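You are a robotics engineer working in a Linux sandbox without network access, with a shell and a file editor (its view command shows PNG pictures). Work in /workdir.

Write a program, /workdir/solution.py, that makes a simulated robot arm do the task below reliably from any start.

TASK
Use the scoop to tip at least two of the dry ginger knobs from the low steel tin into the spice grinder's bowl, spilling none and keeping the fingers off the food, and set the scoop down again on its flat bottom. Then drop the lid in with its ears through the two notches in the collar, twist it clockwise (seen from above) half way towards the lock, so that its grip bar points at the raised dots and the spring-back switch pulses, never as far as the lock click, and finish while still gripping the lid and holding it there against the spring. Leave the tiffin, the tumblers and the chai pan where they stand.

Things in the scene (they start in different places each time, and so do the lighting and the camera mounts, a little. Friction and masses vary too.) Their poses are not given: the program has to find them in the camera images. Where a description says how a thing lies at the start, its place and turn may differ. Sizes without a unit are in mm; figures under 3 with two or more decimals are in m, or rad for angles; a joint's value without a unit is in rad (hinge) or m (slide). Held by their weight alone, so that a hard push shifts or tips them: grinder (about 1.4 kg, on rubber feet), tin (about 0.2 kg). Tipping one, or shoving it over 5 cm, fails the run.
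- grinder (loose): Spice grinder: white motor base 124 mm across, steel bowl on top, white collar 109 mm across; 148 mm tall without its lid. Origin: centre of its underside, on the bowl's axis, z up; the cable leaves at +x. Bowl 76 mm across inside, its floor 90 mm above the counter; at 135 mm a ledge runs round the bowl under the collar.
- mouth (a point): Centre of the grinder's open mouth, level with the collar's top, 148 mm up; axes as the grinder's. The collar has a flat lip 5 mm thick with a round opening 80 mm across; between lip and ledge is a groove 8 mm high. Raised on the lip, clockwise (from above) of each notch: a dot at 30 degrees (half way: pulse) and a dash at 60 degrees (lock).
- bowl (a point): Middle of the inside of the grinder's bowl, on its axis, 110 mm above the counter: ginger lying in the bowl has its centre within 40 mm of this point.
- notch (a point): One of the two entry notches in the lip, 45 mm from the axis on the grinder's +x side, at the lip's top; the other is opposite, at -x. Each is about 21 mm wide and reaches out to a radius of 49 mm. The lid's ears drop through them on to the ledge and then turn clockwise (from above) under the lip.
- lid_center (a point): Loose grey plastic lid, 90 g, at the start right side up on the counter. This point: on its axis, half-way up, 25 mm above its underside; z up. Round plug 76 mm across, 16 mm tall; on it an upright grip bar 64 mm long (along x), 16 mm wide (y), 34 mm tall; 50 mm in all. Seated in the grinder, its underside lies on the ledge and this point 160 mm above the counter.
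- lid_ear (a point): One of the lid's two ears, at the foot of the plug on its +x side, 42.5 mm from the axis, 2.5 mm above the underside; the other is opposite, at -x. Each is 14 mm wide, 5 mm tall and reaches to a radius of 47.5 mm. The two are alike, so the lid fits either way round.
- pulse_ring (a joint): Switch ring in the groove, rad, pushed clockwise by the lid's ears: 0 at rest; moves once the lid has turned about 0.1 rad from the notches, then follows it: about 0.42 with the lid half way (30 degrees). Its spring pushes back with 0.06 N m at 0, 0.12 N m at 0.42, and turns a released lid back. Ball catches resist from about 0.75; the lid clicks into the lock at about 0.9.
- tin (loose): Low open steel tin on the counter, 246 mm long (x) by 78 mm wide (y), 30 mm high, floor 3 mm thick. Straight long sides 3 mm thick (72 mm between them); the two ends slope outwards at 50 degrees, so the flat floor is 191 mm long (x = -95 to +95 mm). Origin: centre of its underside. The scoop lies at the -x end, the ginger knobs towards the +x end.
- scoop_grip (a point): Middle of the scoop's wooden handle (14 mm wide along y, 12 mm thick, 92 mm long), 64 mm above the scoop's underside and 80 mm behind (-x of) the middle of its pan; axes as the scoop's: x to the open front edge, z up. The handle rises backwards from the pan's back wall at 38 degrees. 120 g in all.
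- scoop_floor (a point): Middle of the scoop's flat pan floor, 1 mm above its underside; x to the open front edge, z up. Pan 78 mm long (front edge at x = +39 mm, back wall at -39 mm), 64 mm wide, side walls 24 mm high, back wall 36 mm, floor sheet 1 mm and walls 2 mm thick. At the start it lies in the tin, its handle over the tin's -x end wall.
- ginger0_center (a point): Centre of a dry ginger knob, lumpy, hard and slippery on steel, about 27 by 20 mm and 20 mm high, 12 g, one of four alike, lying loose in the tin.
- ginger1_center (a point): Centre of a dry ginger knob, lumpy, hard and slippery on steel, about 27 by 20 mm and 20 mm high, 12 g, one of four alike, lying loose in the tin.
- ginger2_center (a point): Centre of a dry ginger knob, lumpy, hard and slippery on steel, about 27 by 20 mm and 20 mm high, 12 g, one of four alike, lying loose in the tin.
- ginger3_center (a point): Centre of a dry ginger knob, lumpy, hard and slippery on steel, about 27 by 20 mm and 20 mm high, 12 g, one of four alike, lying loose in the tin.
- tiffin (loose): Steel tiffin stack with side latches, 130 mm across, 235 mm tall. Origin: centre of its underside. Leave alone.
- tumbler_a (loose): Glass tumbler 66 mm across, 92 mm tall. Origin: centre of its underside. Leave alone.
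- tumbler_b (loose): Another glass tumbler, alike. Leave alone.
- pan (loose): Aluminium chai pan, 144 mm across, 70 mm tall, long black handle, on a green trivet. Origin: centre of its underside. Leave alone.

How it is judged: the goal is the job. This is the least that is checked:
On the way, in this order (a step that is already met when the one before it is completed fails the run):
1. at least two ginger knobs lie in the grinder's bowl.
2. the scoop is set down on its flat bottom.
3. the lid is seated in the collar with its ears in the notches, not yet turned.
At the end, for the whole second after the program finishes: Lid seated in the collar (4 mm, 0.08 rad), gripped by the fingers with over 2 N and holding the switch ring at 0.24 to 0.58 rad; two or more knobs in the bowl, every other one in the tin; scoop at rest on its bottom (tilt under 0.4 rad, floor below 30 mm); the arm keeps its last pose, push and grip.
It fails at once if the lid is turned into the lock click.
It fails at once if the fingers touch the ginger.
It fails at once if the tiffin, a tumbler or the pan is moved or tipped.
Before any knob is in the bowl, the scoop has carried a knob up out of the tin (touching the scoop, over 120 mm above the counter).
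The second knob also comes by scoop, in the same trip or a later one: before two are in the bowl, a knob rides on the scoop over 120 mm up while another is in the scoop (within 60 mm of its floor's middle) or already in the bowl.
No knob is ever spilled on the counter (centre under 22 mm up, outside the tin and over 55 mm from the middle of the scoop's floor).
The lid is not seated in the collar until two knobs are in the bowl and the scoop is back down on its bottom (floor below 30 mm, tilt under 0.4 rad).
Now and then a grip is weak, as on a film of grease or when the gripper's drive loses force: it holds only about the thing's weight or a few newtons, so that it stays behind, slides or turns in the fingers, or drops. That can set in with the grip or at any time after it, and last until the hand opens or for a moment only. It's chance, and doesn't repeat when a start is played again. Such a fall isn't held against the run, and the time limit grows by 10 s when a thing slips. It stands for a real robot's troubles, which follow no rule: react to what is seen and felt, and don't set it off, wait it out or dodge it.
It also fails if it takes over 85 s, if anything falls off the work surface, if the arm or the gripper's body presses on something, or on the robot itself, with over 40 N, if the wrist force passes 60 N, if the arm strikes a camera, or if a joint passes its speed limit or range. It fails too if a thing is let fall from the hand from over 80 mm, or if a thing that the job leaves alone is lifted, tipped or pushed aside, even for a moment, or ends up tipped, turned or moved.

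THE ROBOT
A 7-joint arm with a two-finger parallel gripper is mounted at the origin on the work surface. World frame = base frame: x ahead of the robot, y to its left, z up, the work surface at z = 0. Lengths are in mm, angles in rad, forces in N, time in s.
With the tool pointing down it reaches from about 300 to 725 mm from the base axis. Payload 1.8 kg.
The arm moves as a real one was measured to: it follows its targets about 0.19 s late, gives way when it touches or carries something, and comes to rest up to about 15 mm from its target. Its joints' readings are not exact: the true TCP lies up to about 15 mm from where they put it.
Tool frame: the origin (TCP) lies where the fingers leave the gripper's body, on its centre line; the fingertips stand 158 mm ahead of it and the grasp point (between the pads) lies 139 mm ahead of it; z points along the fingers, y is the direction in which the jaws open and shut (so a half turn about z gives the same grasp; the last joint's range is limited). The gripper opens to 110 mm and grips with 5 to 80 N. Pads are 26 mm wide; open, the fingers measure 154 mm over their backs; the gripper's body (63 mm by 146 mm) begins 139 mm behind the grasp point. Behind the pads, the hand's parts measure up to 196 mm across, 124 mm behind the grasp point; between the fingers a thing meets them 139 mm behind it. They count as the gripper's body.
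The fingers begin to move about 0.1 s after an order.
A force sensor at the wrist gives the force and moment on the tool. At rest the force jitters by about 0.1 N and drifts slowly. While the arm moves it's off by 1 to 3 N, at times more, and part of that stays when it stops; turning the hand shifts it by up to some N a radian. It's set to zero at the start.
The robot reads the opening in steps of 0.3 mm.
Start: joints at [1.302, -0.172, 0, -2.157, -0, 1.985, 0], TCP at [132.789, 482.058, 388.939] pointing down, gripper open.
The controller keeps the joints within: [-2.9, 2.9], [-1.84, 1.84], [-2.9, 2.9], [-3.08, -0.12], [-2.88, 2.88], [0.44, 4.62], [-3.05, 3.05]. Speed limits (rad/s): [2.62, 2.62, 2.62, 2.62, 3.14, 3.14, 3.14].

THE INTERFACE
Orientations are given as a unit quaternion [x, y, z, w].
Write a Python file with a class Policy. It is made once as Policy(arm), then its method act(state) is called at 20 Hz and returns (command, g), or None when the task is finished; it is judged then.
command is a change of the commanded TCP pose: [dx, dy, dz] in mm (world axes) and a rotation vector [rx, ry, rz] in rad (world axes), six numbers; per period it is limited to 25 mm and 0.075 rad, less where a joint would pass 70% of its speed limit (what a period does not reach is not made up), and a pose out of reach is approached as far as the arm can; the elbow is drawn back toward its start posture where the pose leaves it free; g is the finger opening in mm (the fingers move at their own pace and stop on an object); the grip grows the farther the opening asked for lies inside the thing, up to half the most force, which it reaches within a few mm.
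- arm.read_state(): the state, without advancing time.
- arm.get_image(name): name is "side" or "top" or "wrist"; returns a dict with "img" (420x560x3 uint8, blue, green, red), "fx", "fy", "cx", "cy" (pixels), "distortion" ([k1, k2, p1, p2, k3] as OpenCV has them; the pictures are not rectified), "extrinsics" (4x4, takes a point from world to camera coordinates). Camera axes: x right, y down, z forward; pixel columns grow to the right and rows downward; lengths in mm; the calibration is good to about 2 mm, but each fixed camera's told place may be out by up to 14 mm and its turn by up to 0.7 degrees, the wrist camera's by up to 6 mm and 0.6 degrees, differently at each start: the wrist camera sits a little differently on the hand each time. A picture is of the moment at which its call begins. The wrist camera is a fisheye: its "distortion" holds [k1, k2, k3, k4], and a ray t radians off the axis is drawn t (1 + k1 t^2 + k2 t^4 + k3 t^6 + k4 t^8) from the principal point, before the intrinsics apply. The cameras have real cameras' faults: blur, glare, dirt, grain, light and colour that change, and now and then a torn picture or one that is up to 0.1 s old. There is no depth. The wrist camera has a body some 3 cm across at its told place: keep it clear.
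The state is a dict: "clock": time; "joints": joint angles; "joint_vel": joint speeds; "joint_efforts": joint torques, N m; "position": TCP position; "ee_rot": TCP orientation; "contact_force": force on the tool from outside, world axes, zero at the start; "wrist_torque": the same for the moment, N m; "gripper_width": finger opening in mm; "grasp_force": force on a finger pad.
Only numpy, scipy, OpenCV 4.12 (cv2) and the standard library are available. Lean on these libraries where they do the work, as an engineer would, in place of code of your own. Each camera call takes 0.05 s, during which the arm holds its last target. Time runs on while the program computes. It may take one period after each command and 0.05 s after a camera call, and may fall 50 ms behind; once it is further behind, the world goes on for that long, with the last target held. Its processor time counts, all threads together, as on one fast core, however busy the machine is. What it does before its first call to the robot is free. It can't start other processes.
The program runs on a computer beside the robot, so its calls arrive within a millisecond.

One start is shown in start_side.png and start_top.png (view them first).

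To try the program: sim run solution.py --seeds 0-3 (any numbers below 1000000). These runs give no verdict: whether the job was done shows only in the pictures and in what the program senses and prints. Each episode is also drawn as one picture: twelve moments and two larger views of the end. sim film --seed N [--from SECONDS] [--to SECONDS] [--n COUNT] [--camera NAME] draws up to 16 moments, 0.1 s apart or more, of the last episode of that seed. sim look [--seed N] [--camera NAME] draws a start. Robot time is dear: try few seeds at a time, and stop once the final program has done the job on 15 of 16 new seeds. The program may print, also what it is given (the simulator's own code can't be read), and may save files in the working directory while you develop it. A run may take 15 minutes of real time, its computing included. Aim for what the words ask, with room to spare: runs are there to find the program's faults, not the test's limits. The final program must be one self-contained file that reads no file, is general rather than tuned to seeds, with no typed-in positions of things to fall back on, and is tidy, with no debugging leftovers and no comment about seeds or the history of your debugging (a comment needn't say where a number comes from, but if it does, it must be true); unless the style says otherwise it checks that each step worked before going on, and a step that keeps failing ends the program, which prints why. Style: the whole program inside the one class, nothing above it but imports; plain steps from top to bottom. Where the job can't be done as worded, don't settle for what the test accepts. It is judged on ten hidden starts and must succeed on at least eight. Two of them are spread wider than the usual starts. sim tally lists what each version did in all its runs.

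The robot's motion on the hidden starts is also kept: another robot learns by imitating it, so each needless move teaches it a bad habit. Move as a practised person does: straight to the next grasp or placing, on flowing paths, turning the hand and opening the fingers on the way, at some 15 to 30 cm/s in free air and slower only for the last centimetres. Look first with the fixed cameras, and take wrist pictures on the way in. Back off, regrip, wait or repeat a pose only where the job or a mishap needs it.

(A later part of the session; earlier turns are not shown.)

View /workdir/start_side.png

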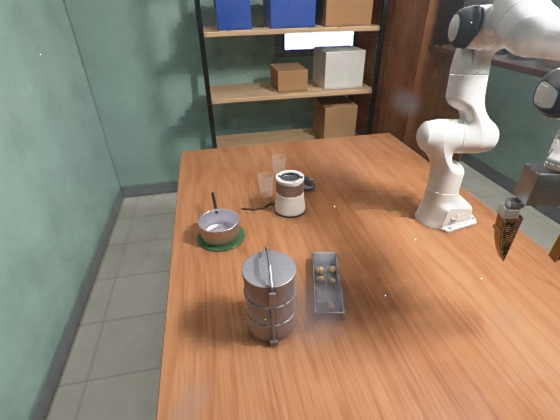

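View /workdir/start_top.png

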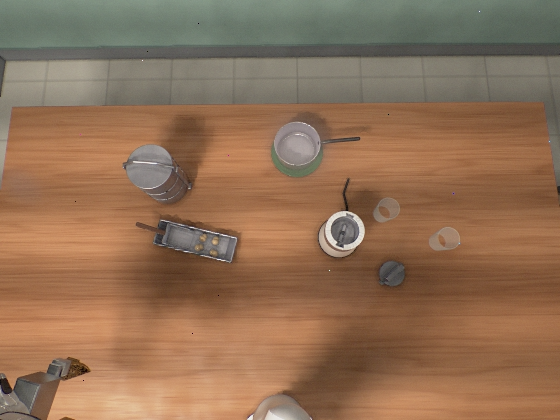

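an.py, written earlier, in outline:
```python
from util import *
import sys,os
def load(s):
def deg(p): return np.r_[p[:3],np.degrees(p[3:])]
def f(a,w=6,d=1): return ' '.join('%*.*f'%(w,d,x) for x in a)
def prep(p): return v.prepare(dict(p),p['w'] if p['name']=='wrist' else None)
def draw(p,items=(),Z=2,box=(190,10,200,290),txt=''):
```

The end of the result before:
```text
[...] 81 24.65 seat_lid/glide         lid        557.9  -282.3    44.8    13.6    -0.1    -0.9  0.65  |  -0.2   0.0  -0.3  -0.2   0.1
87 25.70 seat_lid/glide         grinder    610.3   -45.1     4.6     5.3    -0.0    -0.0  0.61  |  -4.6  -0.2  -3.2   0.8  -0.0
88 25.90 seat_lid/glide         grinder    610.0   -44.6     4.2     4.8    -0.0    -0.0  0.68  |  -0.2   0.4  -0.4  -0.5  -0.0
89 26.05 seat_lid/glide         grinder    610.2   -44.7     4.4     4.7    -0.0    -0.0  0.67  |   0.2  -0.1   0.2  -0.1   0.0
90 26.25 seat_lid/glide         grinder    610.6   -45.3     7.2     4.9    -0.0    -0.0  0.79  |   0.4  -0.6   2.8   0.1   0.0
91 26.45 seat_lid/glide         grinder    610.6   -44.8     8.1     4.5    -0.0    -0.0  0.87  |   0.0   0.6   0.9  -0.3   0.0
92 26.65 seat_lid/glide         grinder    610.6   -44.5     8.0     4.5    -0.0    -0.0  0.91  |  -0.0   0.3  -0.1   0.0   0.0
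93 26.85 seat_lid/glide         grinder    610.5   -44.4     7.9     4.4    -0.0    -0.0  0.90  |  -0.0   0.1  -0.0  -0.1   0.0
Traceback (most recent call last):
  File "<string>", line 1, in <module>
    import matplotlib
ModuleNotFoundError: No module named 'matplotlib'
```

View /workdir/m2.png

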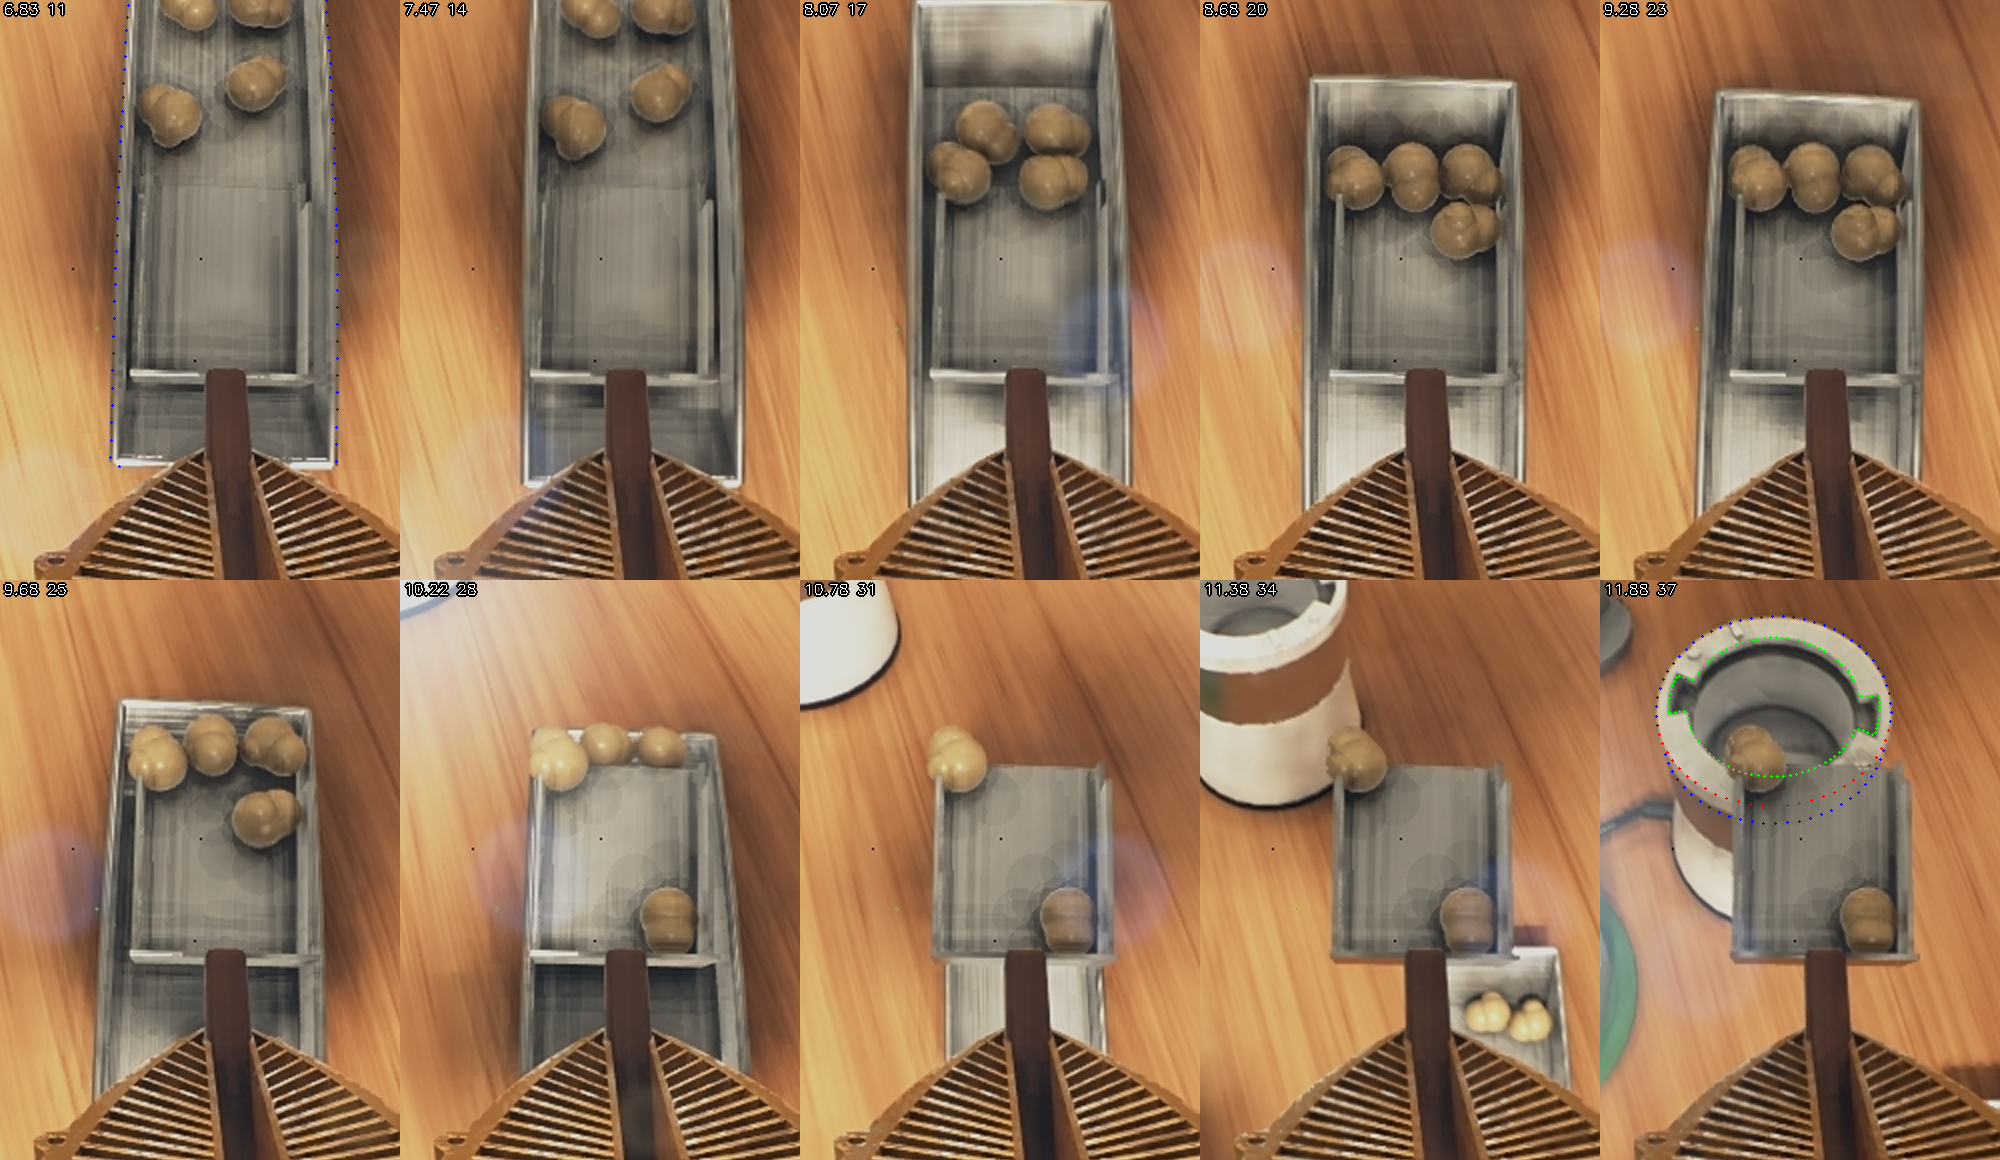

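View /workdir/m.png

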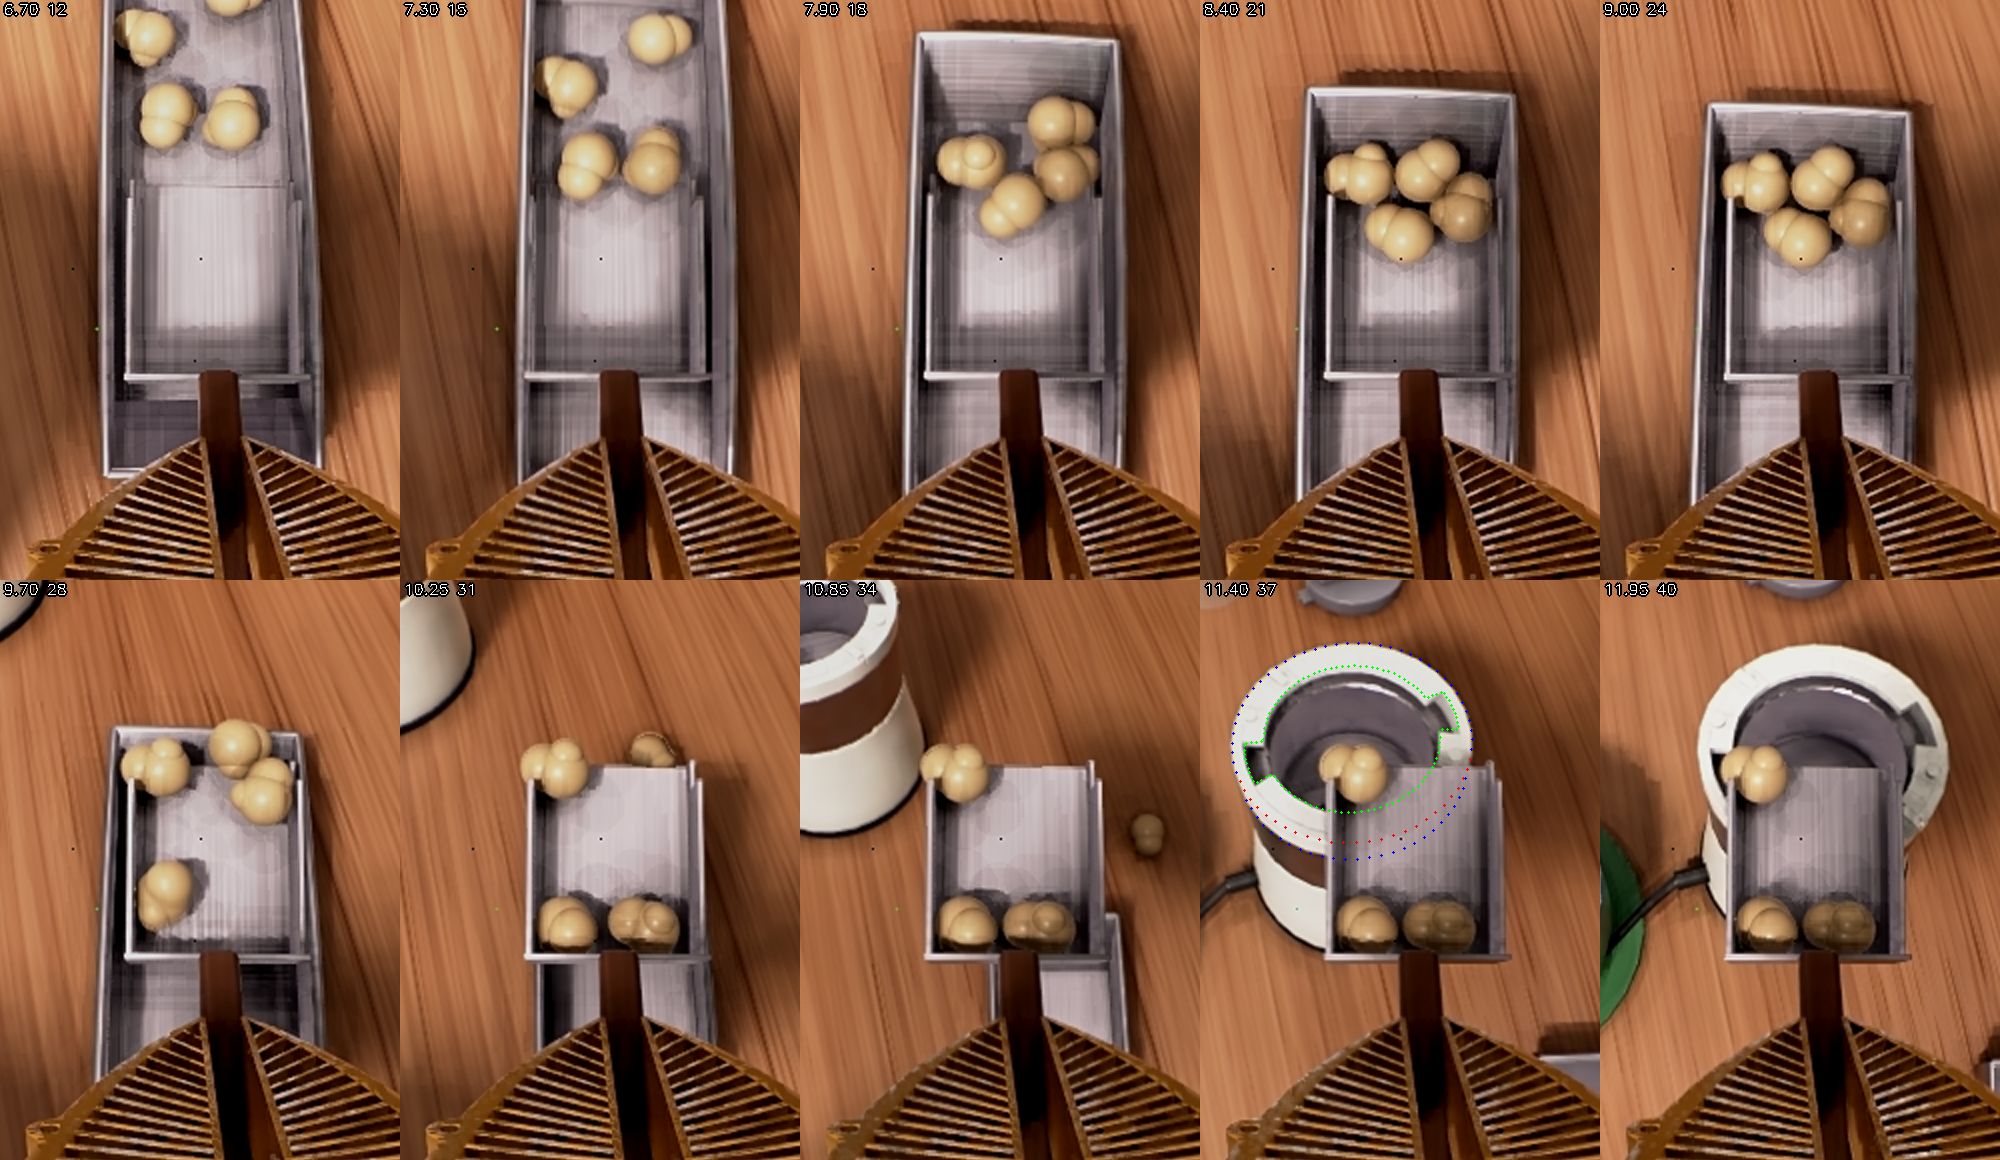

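```bash
cd /workdir; cat > t2.py <<'E'
from an import *
def wire(p,pose,Z,box):
    im=draw(p,(),Z,box);T=v.frame(pose);pic=prep(p)
    H=v.frame(np.array([-80,0,64,0,np.radians(38),0]))
    segs=[[(39,-32,1),(39,32,1)],[(-39,-32,36),(-39,32,36)]]+[[(-39,y,36),(-39,y,24),(39,y,24),(39,y,0)] for y in(-32,32)]
    segs+=[v.place(H,[(-46,-7,z),(46,-7,z),(46,7,z),(-46,7,z),(-46,-7,z)]) for z in (6,-6)]
    for s in segs:
        s=np.array(s,float);s=np.vstack([np.linspace(a,b,12) for a,b in zip(s,s[1:])])
        for u in (v.project(pic,v.place(T,s))+.5-box[:2])*Z: cv2.circle(im,tuple(u.round().astype(int)),1,(0,255,0),-1)
    return im
O=[]
for s in (1,3):
    L,P,F=load(s)
    q=[x for x in F if x[0]==10 and x[1]=='scoop'][0][3]
    O.append(wire(P[10],q,4,np.array((225,70,140,220))))
    p=P[33];O.append(wire(p,v.pose_of(prep(p)['hand']@p['grip']),4,np.array((225,70,140,220))))
    p=P[60];O.append(wire(p,v.pose_of(prep(p)['hand']@p['grip']),4,np.array((225,70,140,220))))
grid(O,3)
# impulse response
for s in (1,2,3):
    L,P,F=load(s);t=np.array([l['clock'] for l in L[:-1]]);du=np.array([l['cmd'][0] for l in L[:-1]])
    x=np.array([l['position'] for l in L[:-1]]);lags=np.arange(0,14)*.05+.025
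    U=np.cumsum(du[:,:3],0)
    Ui=np.stack([U[np.clip(np.searchsorted(t,t-g)-1,0,None)] for g in lags],-1)
    A=np.diff(Ui,axis=0).reshape(-1,14);b=np.diff(x,axis=0).ravel()
    print(np.linalg.solve(A.T@A+30*np.eye(14),A.T@b))
L,P,F=load(1)
for l in L[:45]: print('%.2f'%l['clock'],f(deg(l['cmd'][0])),f(deg(l['err'])),l['joint_vel'])
E
python3 t2.py
```

View /workdir/m.png

```text
[-0.031  0.     0.11   0.168  0.234  0.204  0.169  0.106  0.078  0.069  0.005 -0.021 -0.044 -0.059]
[-0.046 -0.007  0.105  0.173  0.25   0.228  0.186  0.132  0.083  0.041 -0.023 -0.041 -0.049 -0.041]
[-0.055 -0.009  0.104  0.179  0.254  0.224  0.186  0.131  0.082  0.036 -0.027 -0.034 -0.043 -0.036]
0.00    0.2   -0.0   -0.0    0.0   -0.0   -0.1    0.0    0.0    0.0    0.0    0.0    0.0 [-0.001 -0.     0.001  0.     0.001  0.001  0.001]
0.64    1.6   -0.2   -0.4    0.1   -0.0   -0.7    0.0   -0.0   -0.0   -0.0    0.0    0.0 [ 0.001 -0.001 -0.001 -0.001  0.001  0.001  0.001]
0.69    1.4   -0.1   -0.3    0.1   -0.0   -0.6    0.0   -0.0   -0.0    0.0    0.0   -0.0 [-0.001  0.    -0.001  0.    -0.001 -0.     0.001]
0.74    1.8   -0.2   -0.4    0.1   -0.0   -0.8    0.1   -0.0   -0.0   -0.0   -0.0   -0.0 [-0.001  0.     0.001 -0.     0.    -0.    -0.   ]
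0.79    2.3   -0.2   -0.6    0.1   -0.0   -1.0    0.4    0.0   -0.1   -0.2   -0.0   -0.0 [-0.009  0.     0.    -0.001 -0.    -0.     0.015]
0.84    2.7   -0.2   -0.7    0.1   -0.0   -1.2    0.8    0.1   -0.3   -0.4   -0.1    0.0 [-0.024  0.001 -0.001  0.     0.    -0.001  0.072]
0.89    3.0   -0.2   -0.8    0.1   -0.0   -1.3    1.3    0.4   -0.6   -0.5   -0.1   -0.0 [-0.038  0.001 -0.004 -0.    -0.    -0.001  0.13 ]
0.94    3.3   -0.2   -0.9    0.1   -0.1   -1.5    1.7    0.7   -0.8   -0.6   -0.2   -0.0 [-0.048  0.007 -0.014 -0.    -0.    -0.001  0.187]
0.99    3.6   -0.2   -1.0    0.2   -0.1   -1.6    2.0    1.2   -1.1   -0.7   -0.3   -0.0 [-0.062  0.011 -0.02   0.     0.     0.     0.234]
1.04    3.9   -0.2   -1.0    0.2   -0.1   -1.8    2.2    1.9   -1.3   -0.7   -0.4   -0.0 [-0.074  0.016 -0.027 -0.    -0.001  0.003  0.279]
1.09    4.2   -0.2   -1.1    0.2   -0.1   -1.9    2.3    2.4   -1.6   -0.8   -0.5   -0.0 [-0.085  0.02  -0.033 -0.005 -0.     0.038  0.32 ]
1.14    4.4   -0.3   -1.2    0.2   -0.1   -2.0    2.3    2.7   -1.7   -0.8   -0.6   -0.1 [-0.095  0.028 -0.037 -0.012  0.     0.075  0.363]
1.19    4.7   -0.3   -1.3    0.2   -0.1   -2.2    2.3    2.7   -1.8   -0.8   -0.6   -0.1 [-0.105  0.033 -0.038 -0.017 -0.002  0.102  0.403]
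1.24    5.0   -0.3   -1.3    0.2   -0.1   -2.3    2.3    2.6   -1.9   -0.8   -0.6   -0.1 [-0.113  0.042 -0.039 -0.019  0.001  0.119  0.447]
1.29    5.3   -0.3   -1.4    0.2   -0.1   -2.5    2.4    2.4   -1.8   -0.9   -0.6   -0.2 [-0.122  0.047 -0.04  -0.022  0.     0.129  0.492]
1.34    5.5   -0.3   -1.4    0.2   -0.2   -2.6    2.6    2.2   -1.7   -0.9   -0.6   -0.2 [-0.129  0.052 -0.039 -0.022  0.001  0.138  0.536]
1.39    5.8   -0.3   -1.5    0.2   -0.2   -2.7    3.0    2.1   -1.6   -0.9   -0.6   -0.3 [-0.136  0.06  -0.04  -0.021 -0.     0.145  0.579]
1.44    6.0   -0.2   -1.6    0.2   -0.2   -2.8    3.4    1.9   -1.4   -0.9   -0.7   -0.4 [-0.142  0.065 -0.04  -0.018 -0.007  0.149  0.621]
1.49    6.2   -0.2   -1.6    0.2   -0.2   -2.9    3.8    1.8   -1.3   -1.0   -0.7   -0.4 [-0.148  0.072 -0.04  -0.013 -0.03   0.152  0.67 ]
1.54    6.4   -0.1   -1.7    0.2   -0.2   -3.0    4.0    1.8   -1.3   -1.0   -0.7   -0.4 [-0.153  0.081 -0.038 -0.005 -0.052  0.156  0.719]
1.59    6.5   -0.1   -1.8    0.2   -0.2   -3.1    4.1    1.8   -1.2   -1.1   -0.7   -0.4 [-0.159  0.088 -0.039  0.    -0.07   0.16   0.763]
1.64    6.7    0.0   -1.8    0.2   -0.2   -3.2    4.1    1.9   -1.2   -1.1   -0.7   -0.3 [-0.162  0.095 -0.039 -0.    -0.083  0.167  0.807]
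1.69    6.9    0.1   -1.9    0.2   -0.3   -3.3    4.2    2.2   -1.0   -1.2   -0.7   -0.3 [-0.166  0.101 -0.038 -0.    -0.093  0.17   0.849]
1.74    7.0    0.2   -1.9    0.1   -0.3   -3.4    4.3    2.5   -0.8   -1.2   -0.7   -0.2 [-0.169  0.108 -0.038  0.    -0.104  0.174  0.891]
1.79    7.2    0.3   -1.9    0.1   -0.3   -3.5    4.4    3.1   -0.5   -1.2   -0.8   -0.2 [-0.171  0.116 -0.038  0.001 -0.115  0.177  0.931]
1.84    7.3    0.5   -2.0    0.1   -0.3   -3.5    4.7    3.7   -0.0   -1.3   -0.8   -0.1 [-0.17   0.122 -0.038 -0.    -0.125  0.178  0.968]
1.89    7.5    0.6   -2.0    0.1   -0.3   -3.6    5.1    4.6    0.5   -1.3   -0.8   -0.1 [-0.169  0.131 -0.038  0.003 -0.136  0.177  1.006]
1.94    7.6    0.7   -2.0    0.1   -0.3   -3.6    5.6    5.6    1.1   -1.4   -0.8   -0.0 [-0.168  0.147 -0.039  0.026 -0.147  0.156  1.041]
1.99    7.8    0.9   -2.0    0.1   -0.3   -3.7    6.2    6.5    1.6   -1.4   -0.8    0.0 [-0.162  0.169 -0.041  0.062 -0.156  0.131  1.075]
2.04    7.9    1.0   -2.1    0.0   -0.3   -3.7    6.7    7.3    1.8   -1.5   -0.8    0.1 [-0.157  0.192 -0.045  0.103 -0.162  0.107  1.104]
2.09    8.0    1.1   -2.1    0.0   -0.3   -3.7    7.2    7.9    1.8   -1.5   -0.8    0.2 [-0.152  0.218 -0.05   0.144 -0.168  0.08   1.131]
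2.14    8.1    1.2   -2.1   -0.0   -0.3   -3.8    7.6    8.3    1.7   -1.5   -0.8    0.2 [-0.145  0.242 -0.053  0.183 -0.174  0.056  1.154]
2.19    8.2    1.3   -2.2   -0.0   -0.3   -3.8    8.0    8.7    1.4   -1.6   -0.8    0.3 [-0.137  0.269 -0.059  0.222 -0.175  0.03   1.172]
2.24    8.3    1.4   -2.2   -0.0   -0.3   -3.8    8.3    8.9    1.1   -1.6   -0.8    0.3 [-0.127  0.292 -0.067  0.257 -0.175  0.004  1.187]
2.29    8.4    1.5   -2.2   -0.1   -0.3   -3.8    8.6    9.0    0.8   -1.6   -0.7    0.3 [-0.117  0.317 -0.075  0.284 -0.172 -0.     1.198]
2.34    8.5    1.6   -2.2   -0.1   -0.3   -3.8    8.8    8.7    0.5   -1.6   -0.7    0.3 [-0.109  0.341 -0.085  0.311 -0.166  0.001  1.201]
2.39    8.6    1.7   -2.2   -0.1   -0.3   -3.8    8.8    8.2    0.3   -1.7   -0.7    0.2 [-0.098  0.363 -0.094  0.34  -0.155 -0.     1.201]
2.44    8.7    1.7   -2.2   -0.1   -0.3   -3.7    8.6    7.4    0.2   -1.7   -0.6    0.1 [-0.089  0.386 -0.103  0.365 -0.143  0.001  1.197]
2.49    8.8    1.7   -2.1   -0.2   -0.3   -3.7    8.4    6.4    0.2   -1.7   -0.6   -0.1 [-0.08   0.408 -0.113  0.392 -0.128  0.001  1.187]
2.54    8.8    1.7   -2.1   -0.2   -0.3   -3.7    8.1    5.3    0.4   -1.7   -0.6   -0.3 [-0.072  0.432 -0.123  0.431 -0.11  -0.061  1.172]
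2.59    8.8    1.7   -2.1   -0.2   -0.3   -3.6    8.0    4.8    0.6   -1.7   -0.6   -0.4 [-0.063  0.452 -0.131  0.474 -0.09  -0.135  1.153]
2.64    8.8    1.7   -2.1   -0.2   -0.3   -3.6    8.0    4.5    0.9   -1.7   -0.7   -0.4 [-0.058  0.471 -0.139  0.515 -0.065 -0.192  1.131]
2.69    8.8    1.7   -2.0   -0.2   -0.2   -3.5    8.2    4.5    1.2   -1.7   -0.8   -0.4 [-0.052  0.487 -0.144  0.555 -0.041 -0.24   1.103]
2.74    8.8    1.7   -2.0   -0.2   -0.2   -3.4    8.3    4.6    1.3   -1.6   -0.8   -0.3 [-0.051  0.5   -0.15   0.591 -0.016 -0.277  1.076]
2.79    8.7    1.7   -1.9   -0.2   -0.2   -3.3    8.5    4.7    1.4   -1.6   -0.9   -0.3 [-0.049  0.515 -0.153  0.627 -0.001 -0.309  1.045]
```

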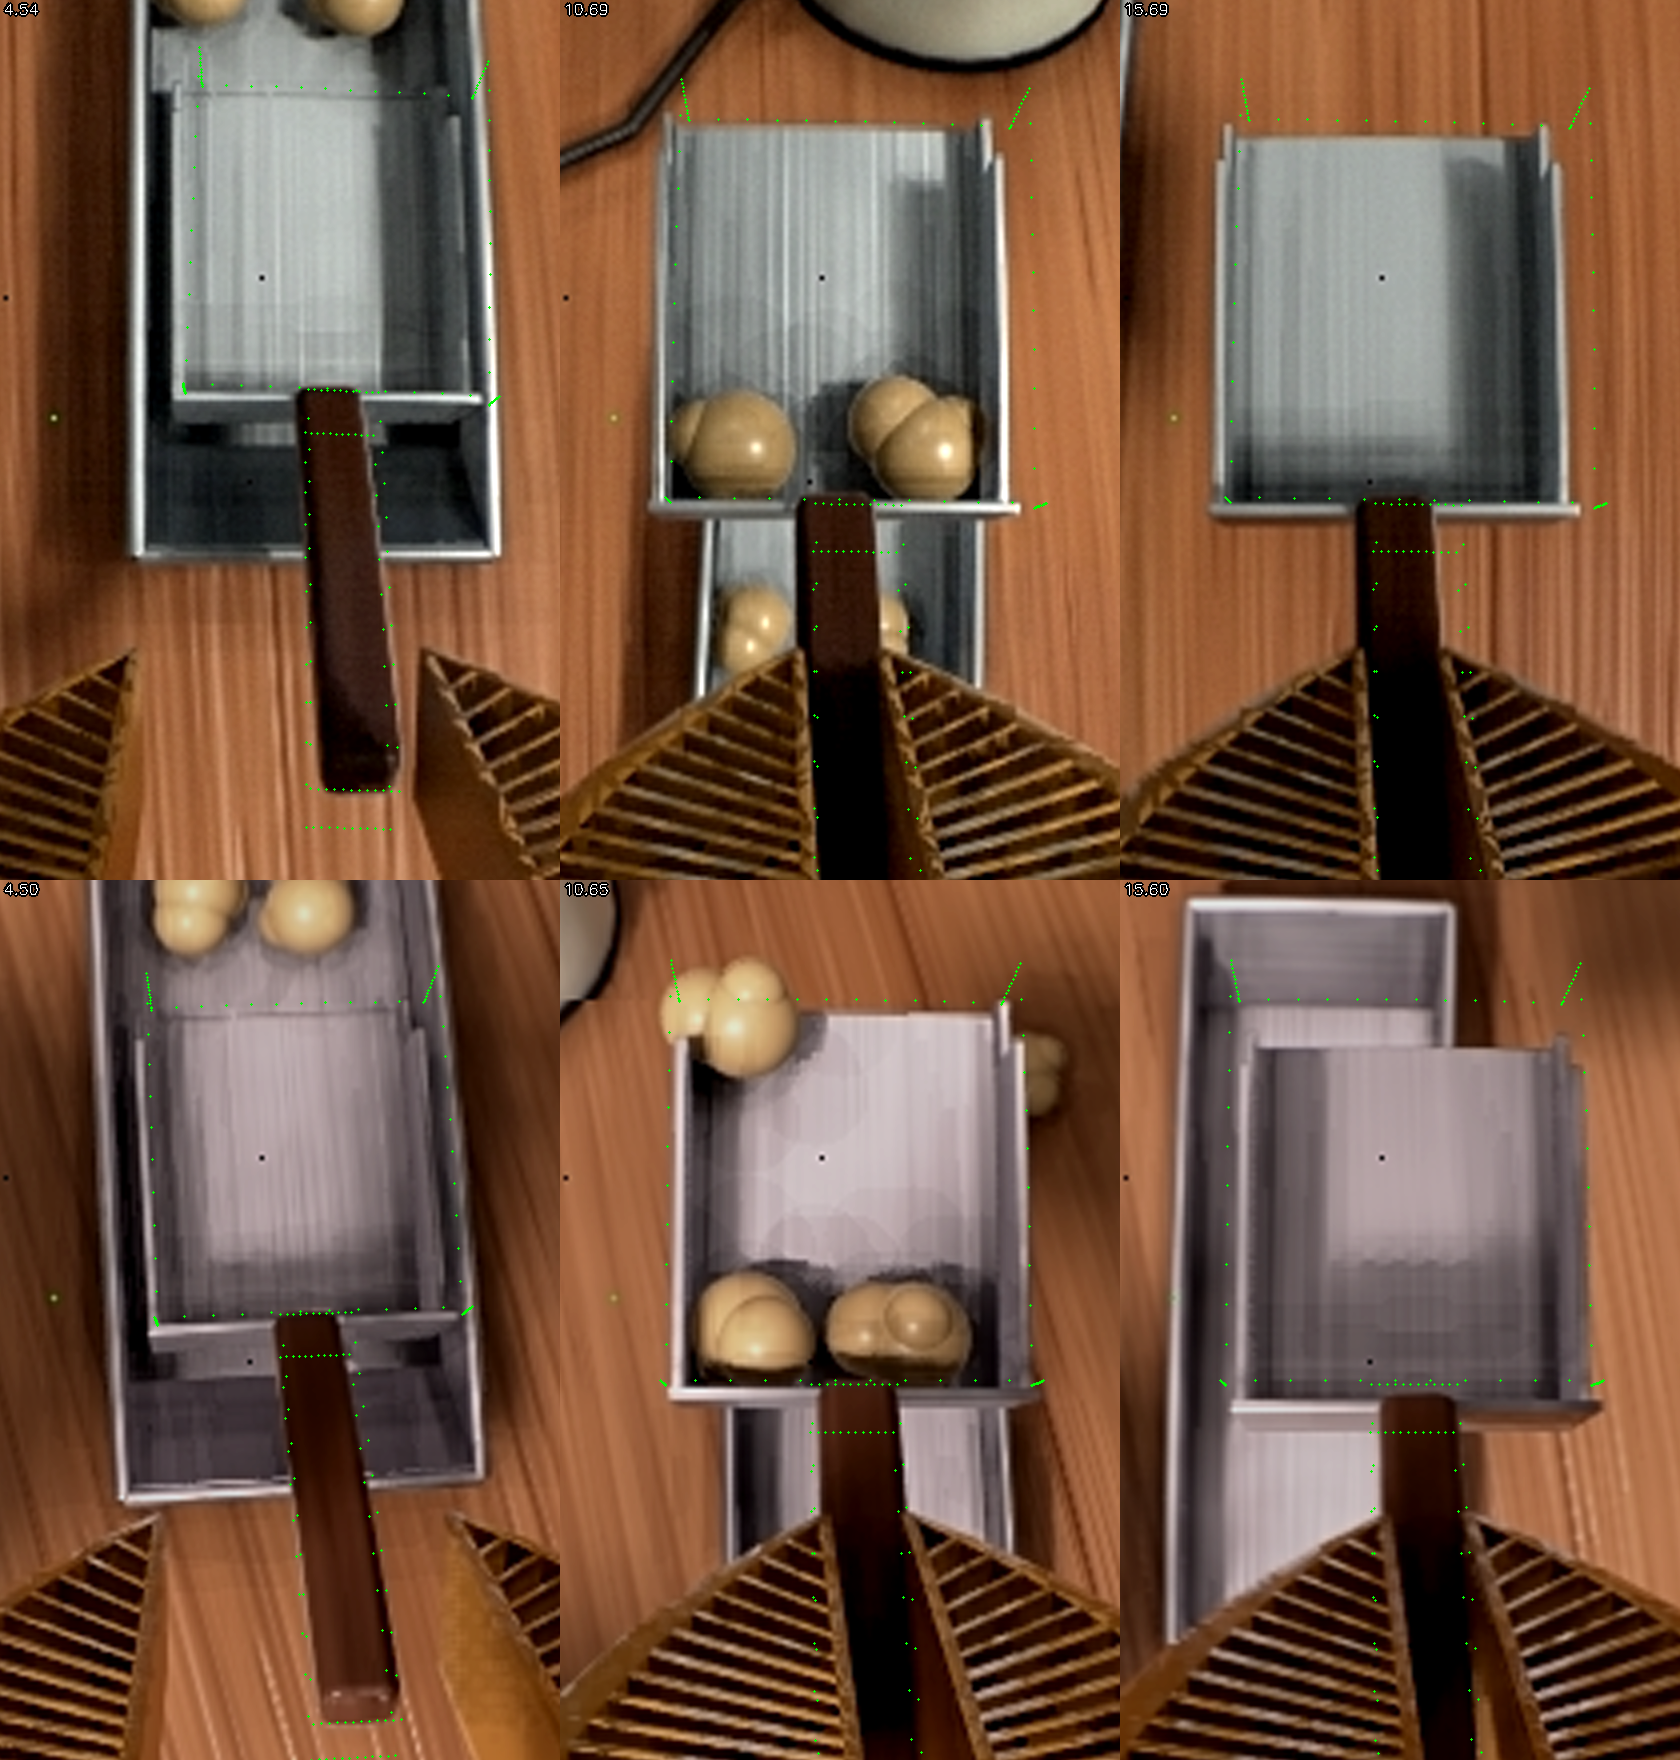

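```bash
cd /workdir; cat > t3.py <<'E'
from an import *
O=[]
for s,ids in ((1,(18,20,22,24,25,26)),(2,(17,19,22,24,25,26)),(3,(18,20,22,25,26,27))):
    L,P,F=load(s);q=[x for x in F if x[0]==11][0][3]
    for i in range(12,ids[-1]+1):
        pic=prep(P[i]);q,sh=v.fit(pic,'tin',q,(6,6,2,.05,.005,.005))
        if i not in ids: continue
        nose=v.place(np.linalg.inv(v.frame(q))@pic['hand']@P[i]['grip'],v.NOSE)
        print(s,i,P[i]['clock'],f(deg(q)),sh,'nose in tin',f(nose))
        box=np.array((235,10,130,130));Z=2.5
        im=draw(P[i],[('tin',q)],Z,box,txt='%.1f'%nose[0])
        for T,pts,col in ((v.frame(q),[(95.5,y,3) for y in range(-36,37,4)],(0,0,255)),(pic['hand']@P[i]['grip'],[(39,y,1) for y in range(-32,33,4)],(0,255,0))):
            for u in (v.project(pic,v.place(T,pts))+.5-box[:2])*Z: cv2.circle(im,tuple(u.round().astype(int)),1,col,-1)
        O.append(im)
grid(O,6)
E
python3 t3.py
```

View /workdir/m.png

```text
1 18 7.9417  547.4  304.6    8.0  265.4    1.0    0.1 1.0 nose in tin   68.7    0.2    0.7
1 20 8.3417  547.4  305.5    8.1  265.4    1.0    0.2 1.0 nose in tin   91.2   -1.3    0.8
1 22 8.6417  547.5  305.8    8.1  265.4    1.0    0.3 1.0 nose in tin   92.4   -1.5    1.0
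1 24 9.0417  545.6  302.0    8.1  265.5    1.0    0.3 1.0 nose in tin   98.1   -4.5    7.1
1 25 9.2417  543.5  300.9    7.4  265.2    1.0    0.4 1.0 nose in tin  100.1   -4.1   14.8
1 26 9.4417  543.5  300.2    6.7  265.3    1.0    0.4 0.9833333333333333 nose in tin  101.6   -3.7   22.2
2 17 8.075  537.7  250.6    2.7  253.9   -0.8    0.0 1.0 nose in tin   54.9    0.8    1.5
2 19 8.475  537.7  250.5    2.5  254.0   -0.9    0.1 1.0 nose in tin   85.5   -0.0    1.2
2 22 9.075  535.4  247.6    2.3  253.6   -1.0    0.2 0.9836065573770492 nose in tin   90.9    0.2    1.7
2 24 9.475  527.4  241.3    2.1  253.5   -1.1    0.2 1.0 nose in tin  100.3    0.7   13.9
2 25 9.675  526.6  240.9    1.6  253.4   -1.1    0.2 1.0 nose in tin  101.1    0.8   20.4
2 26 9.825  526.9  241.0    1.7  253.3   -1.0    0.2 0.9830508474576272 nose in tin  102.5    0.8   23.8
3 18 7.9  531.2  240.8    9.5  257.0    1.3    0.1 1.0 nose in tin   70.3    1.8    1.9
3 20 8.3  531.1  241.5    9.8  257.1    1.3    0.1 1.0 nose in tin   92.6   -0.3    2.0
3 22 8.6  531.3  241.7    9.6  257.1    1.3    0.1 1.0 nose in tin   94.4   -0.6    2.3
3 25 9.2  525.5  237.4    9.3  257.8    1.2    0.2 1.0 nose in tin  102.3   -1.0   15.1
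3 26 9.4  525.1  237.4    9.1  257.9    1.1    0.2 1.0 nose in tin  103.8   -1.2   22.2
3 27 9.5  525.2  237.4    9.0  257.9    1.0    0.3 1.0 nose in tin  105.8   -1.3   25.7
```

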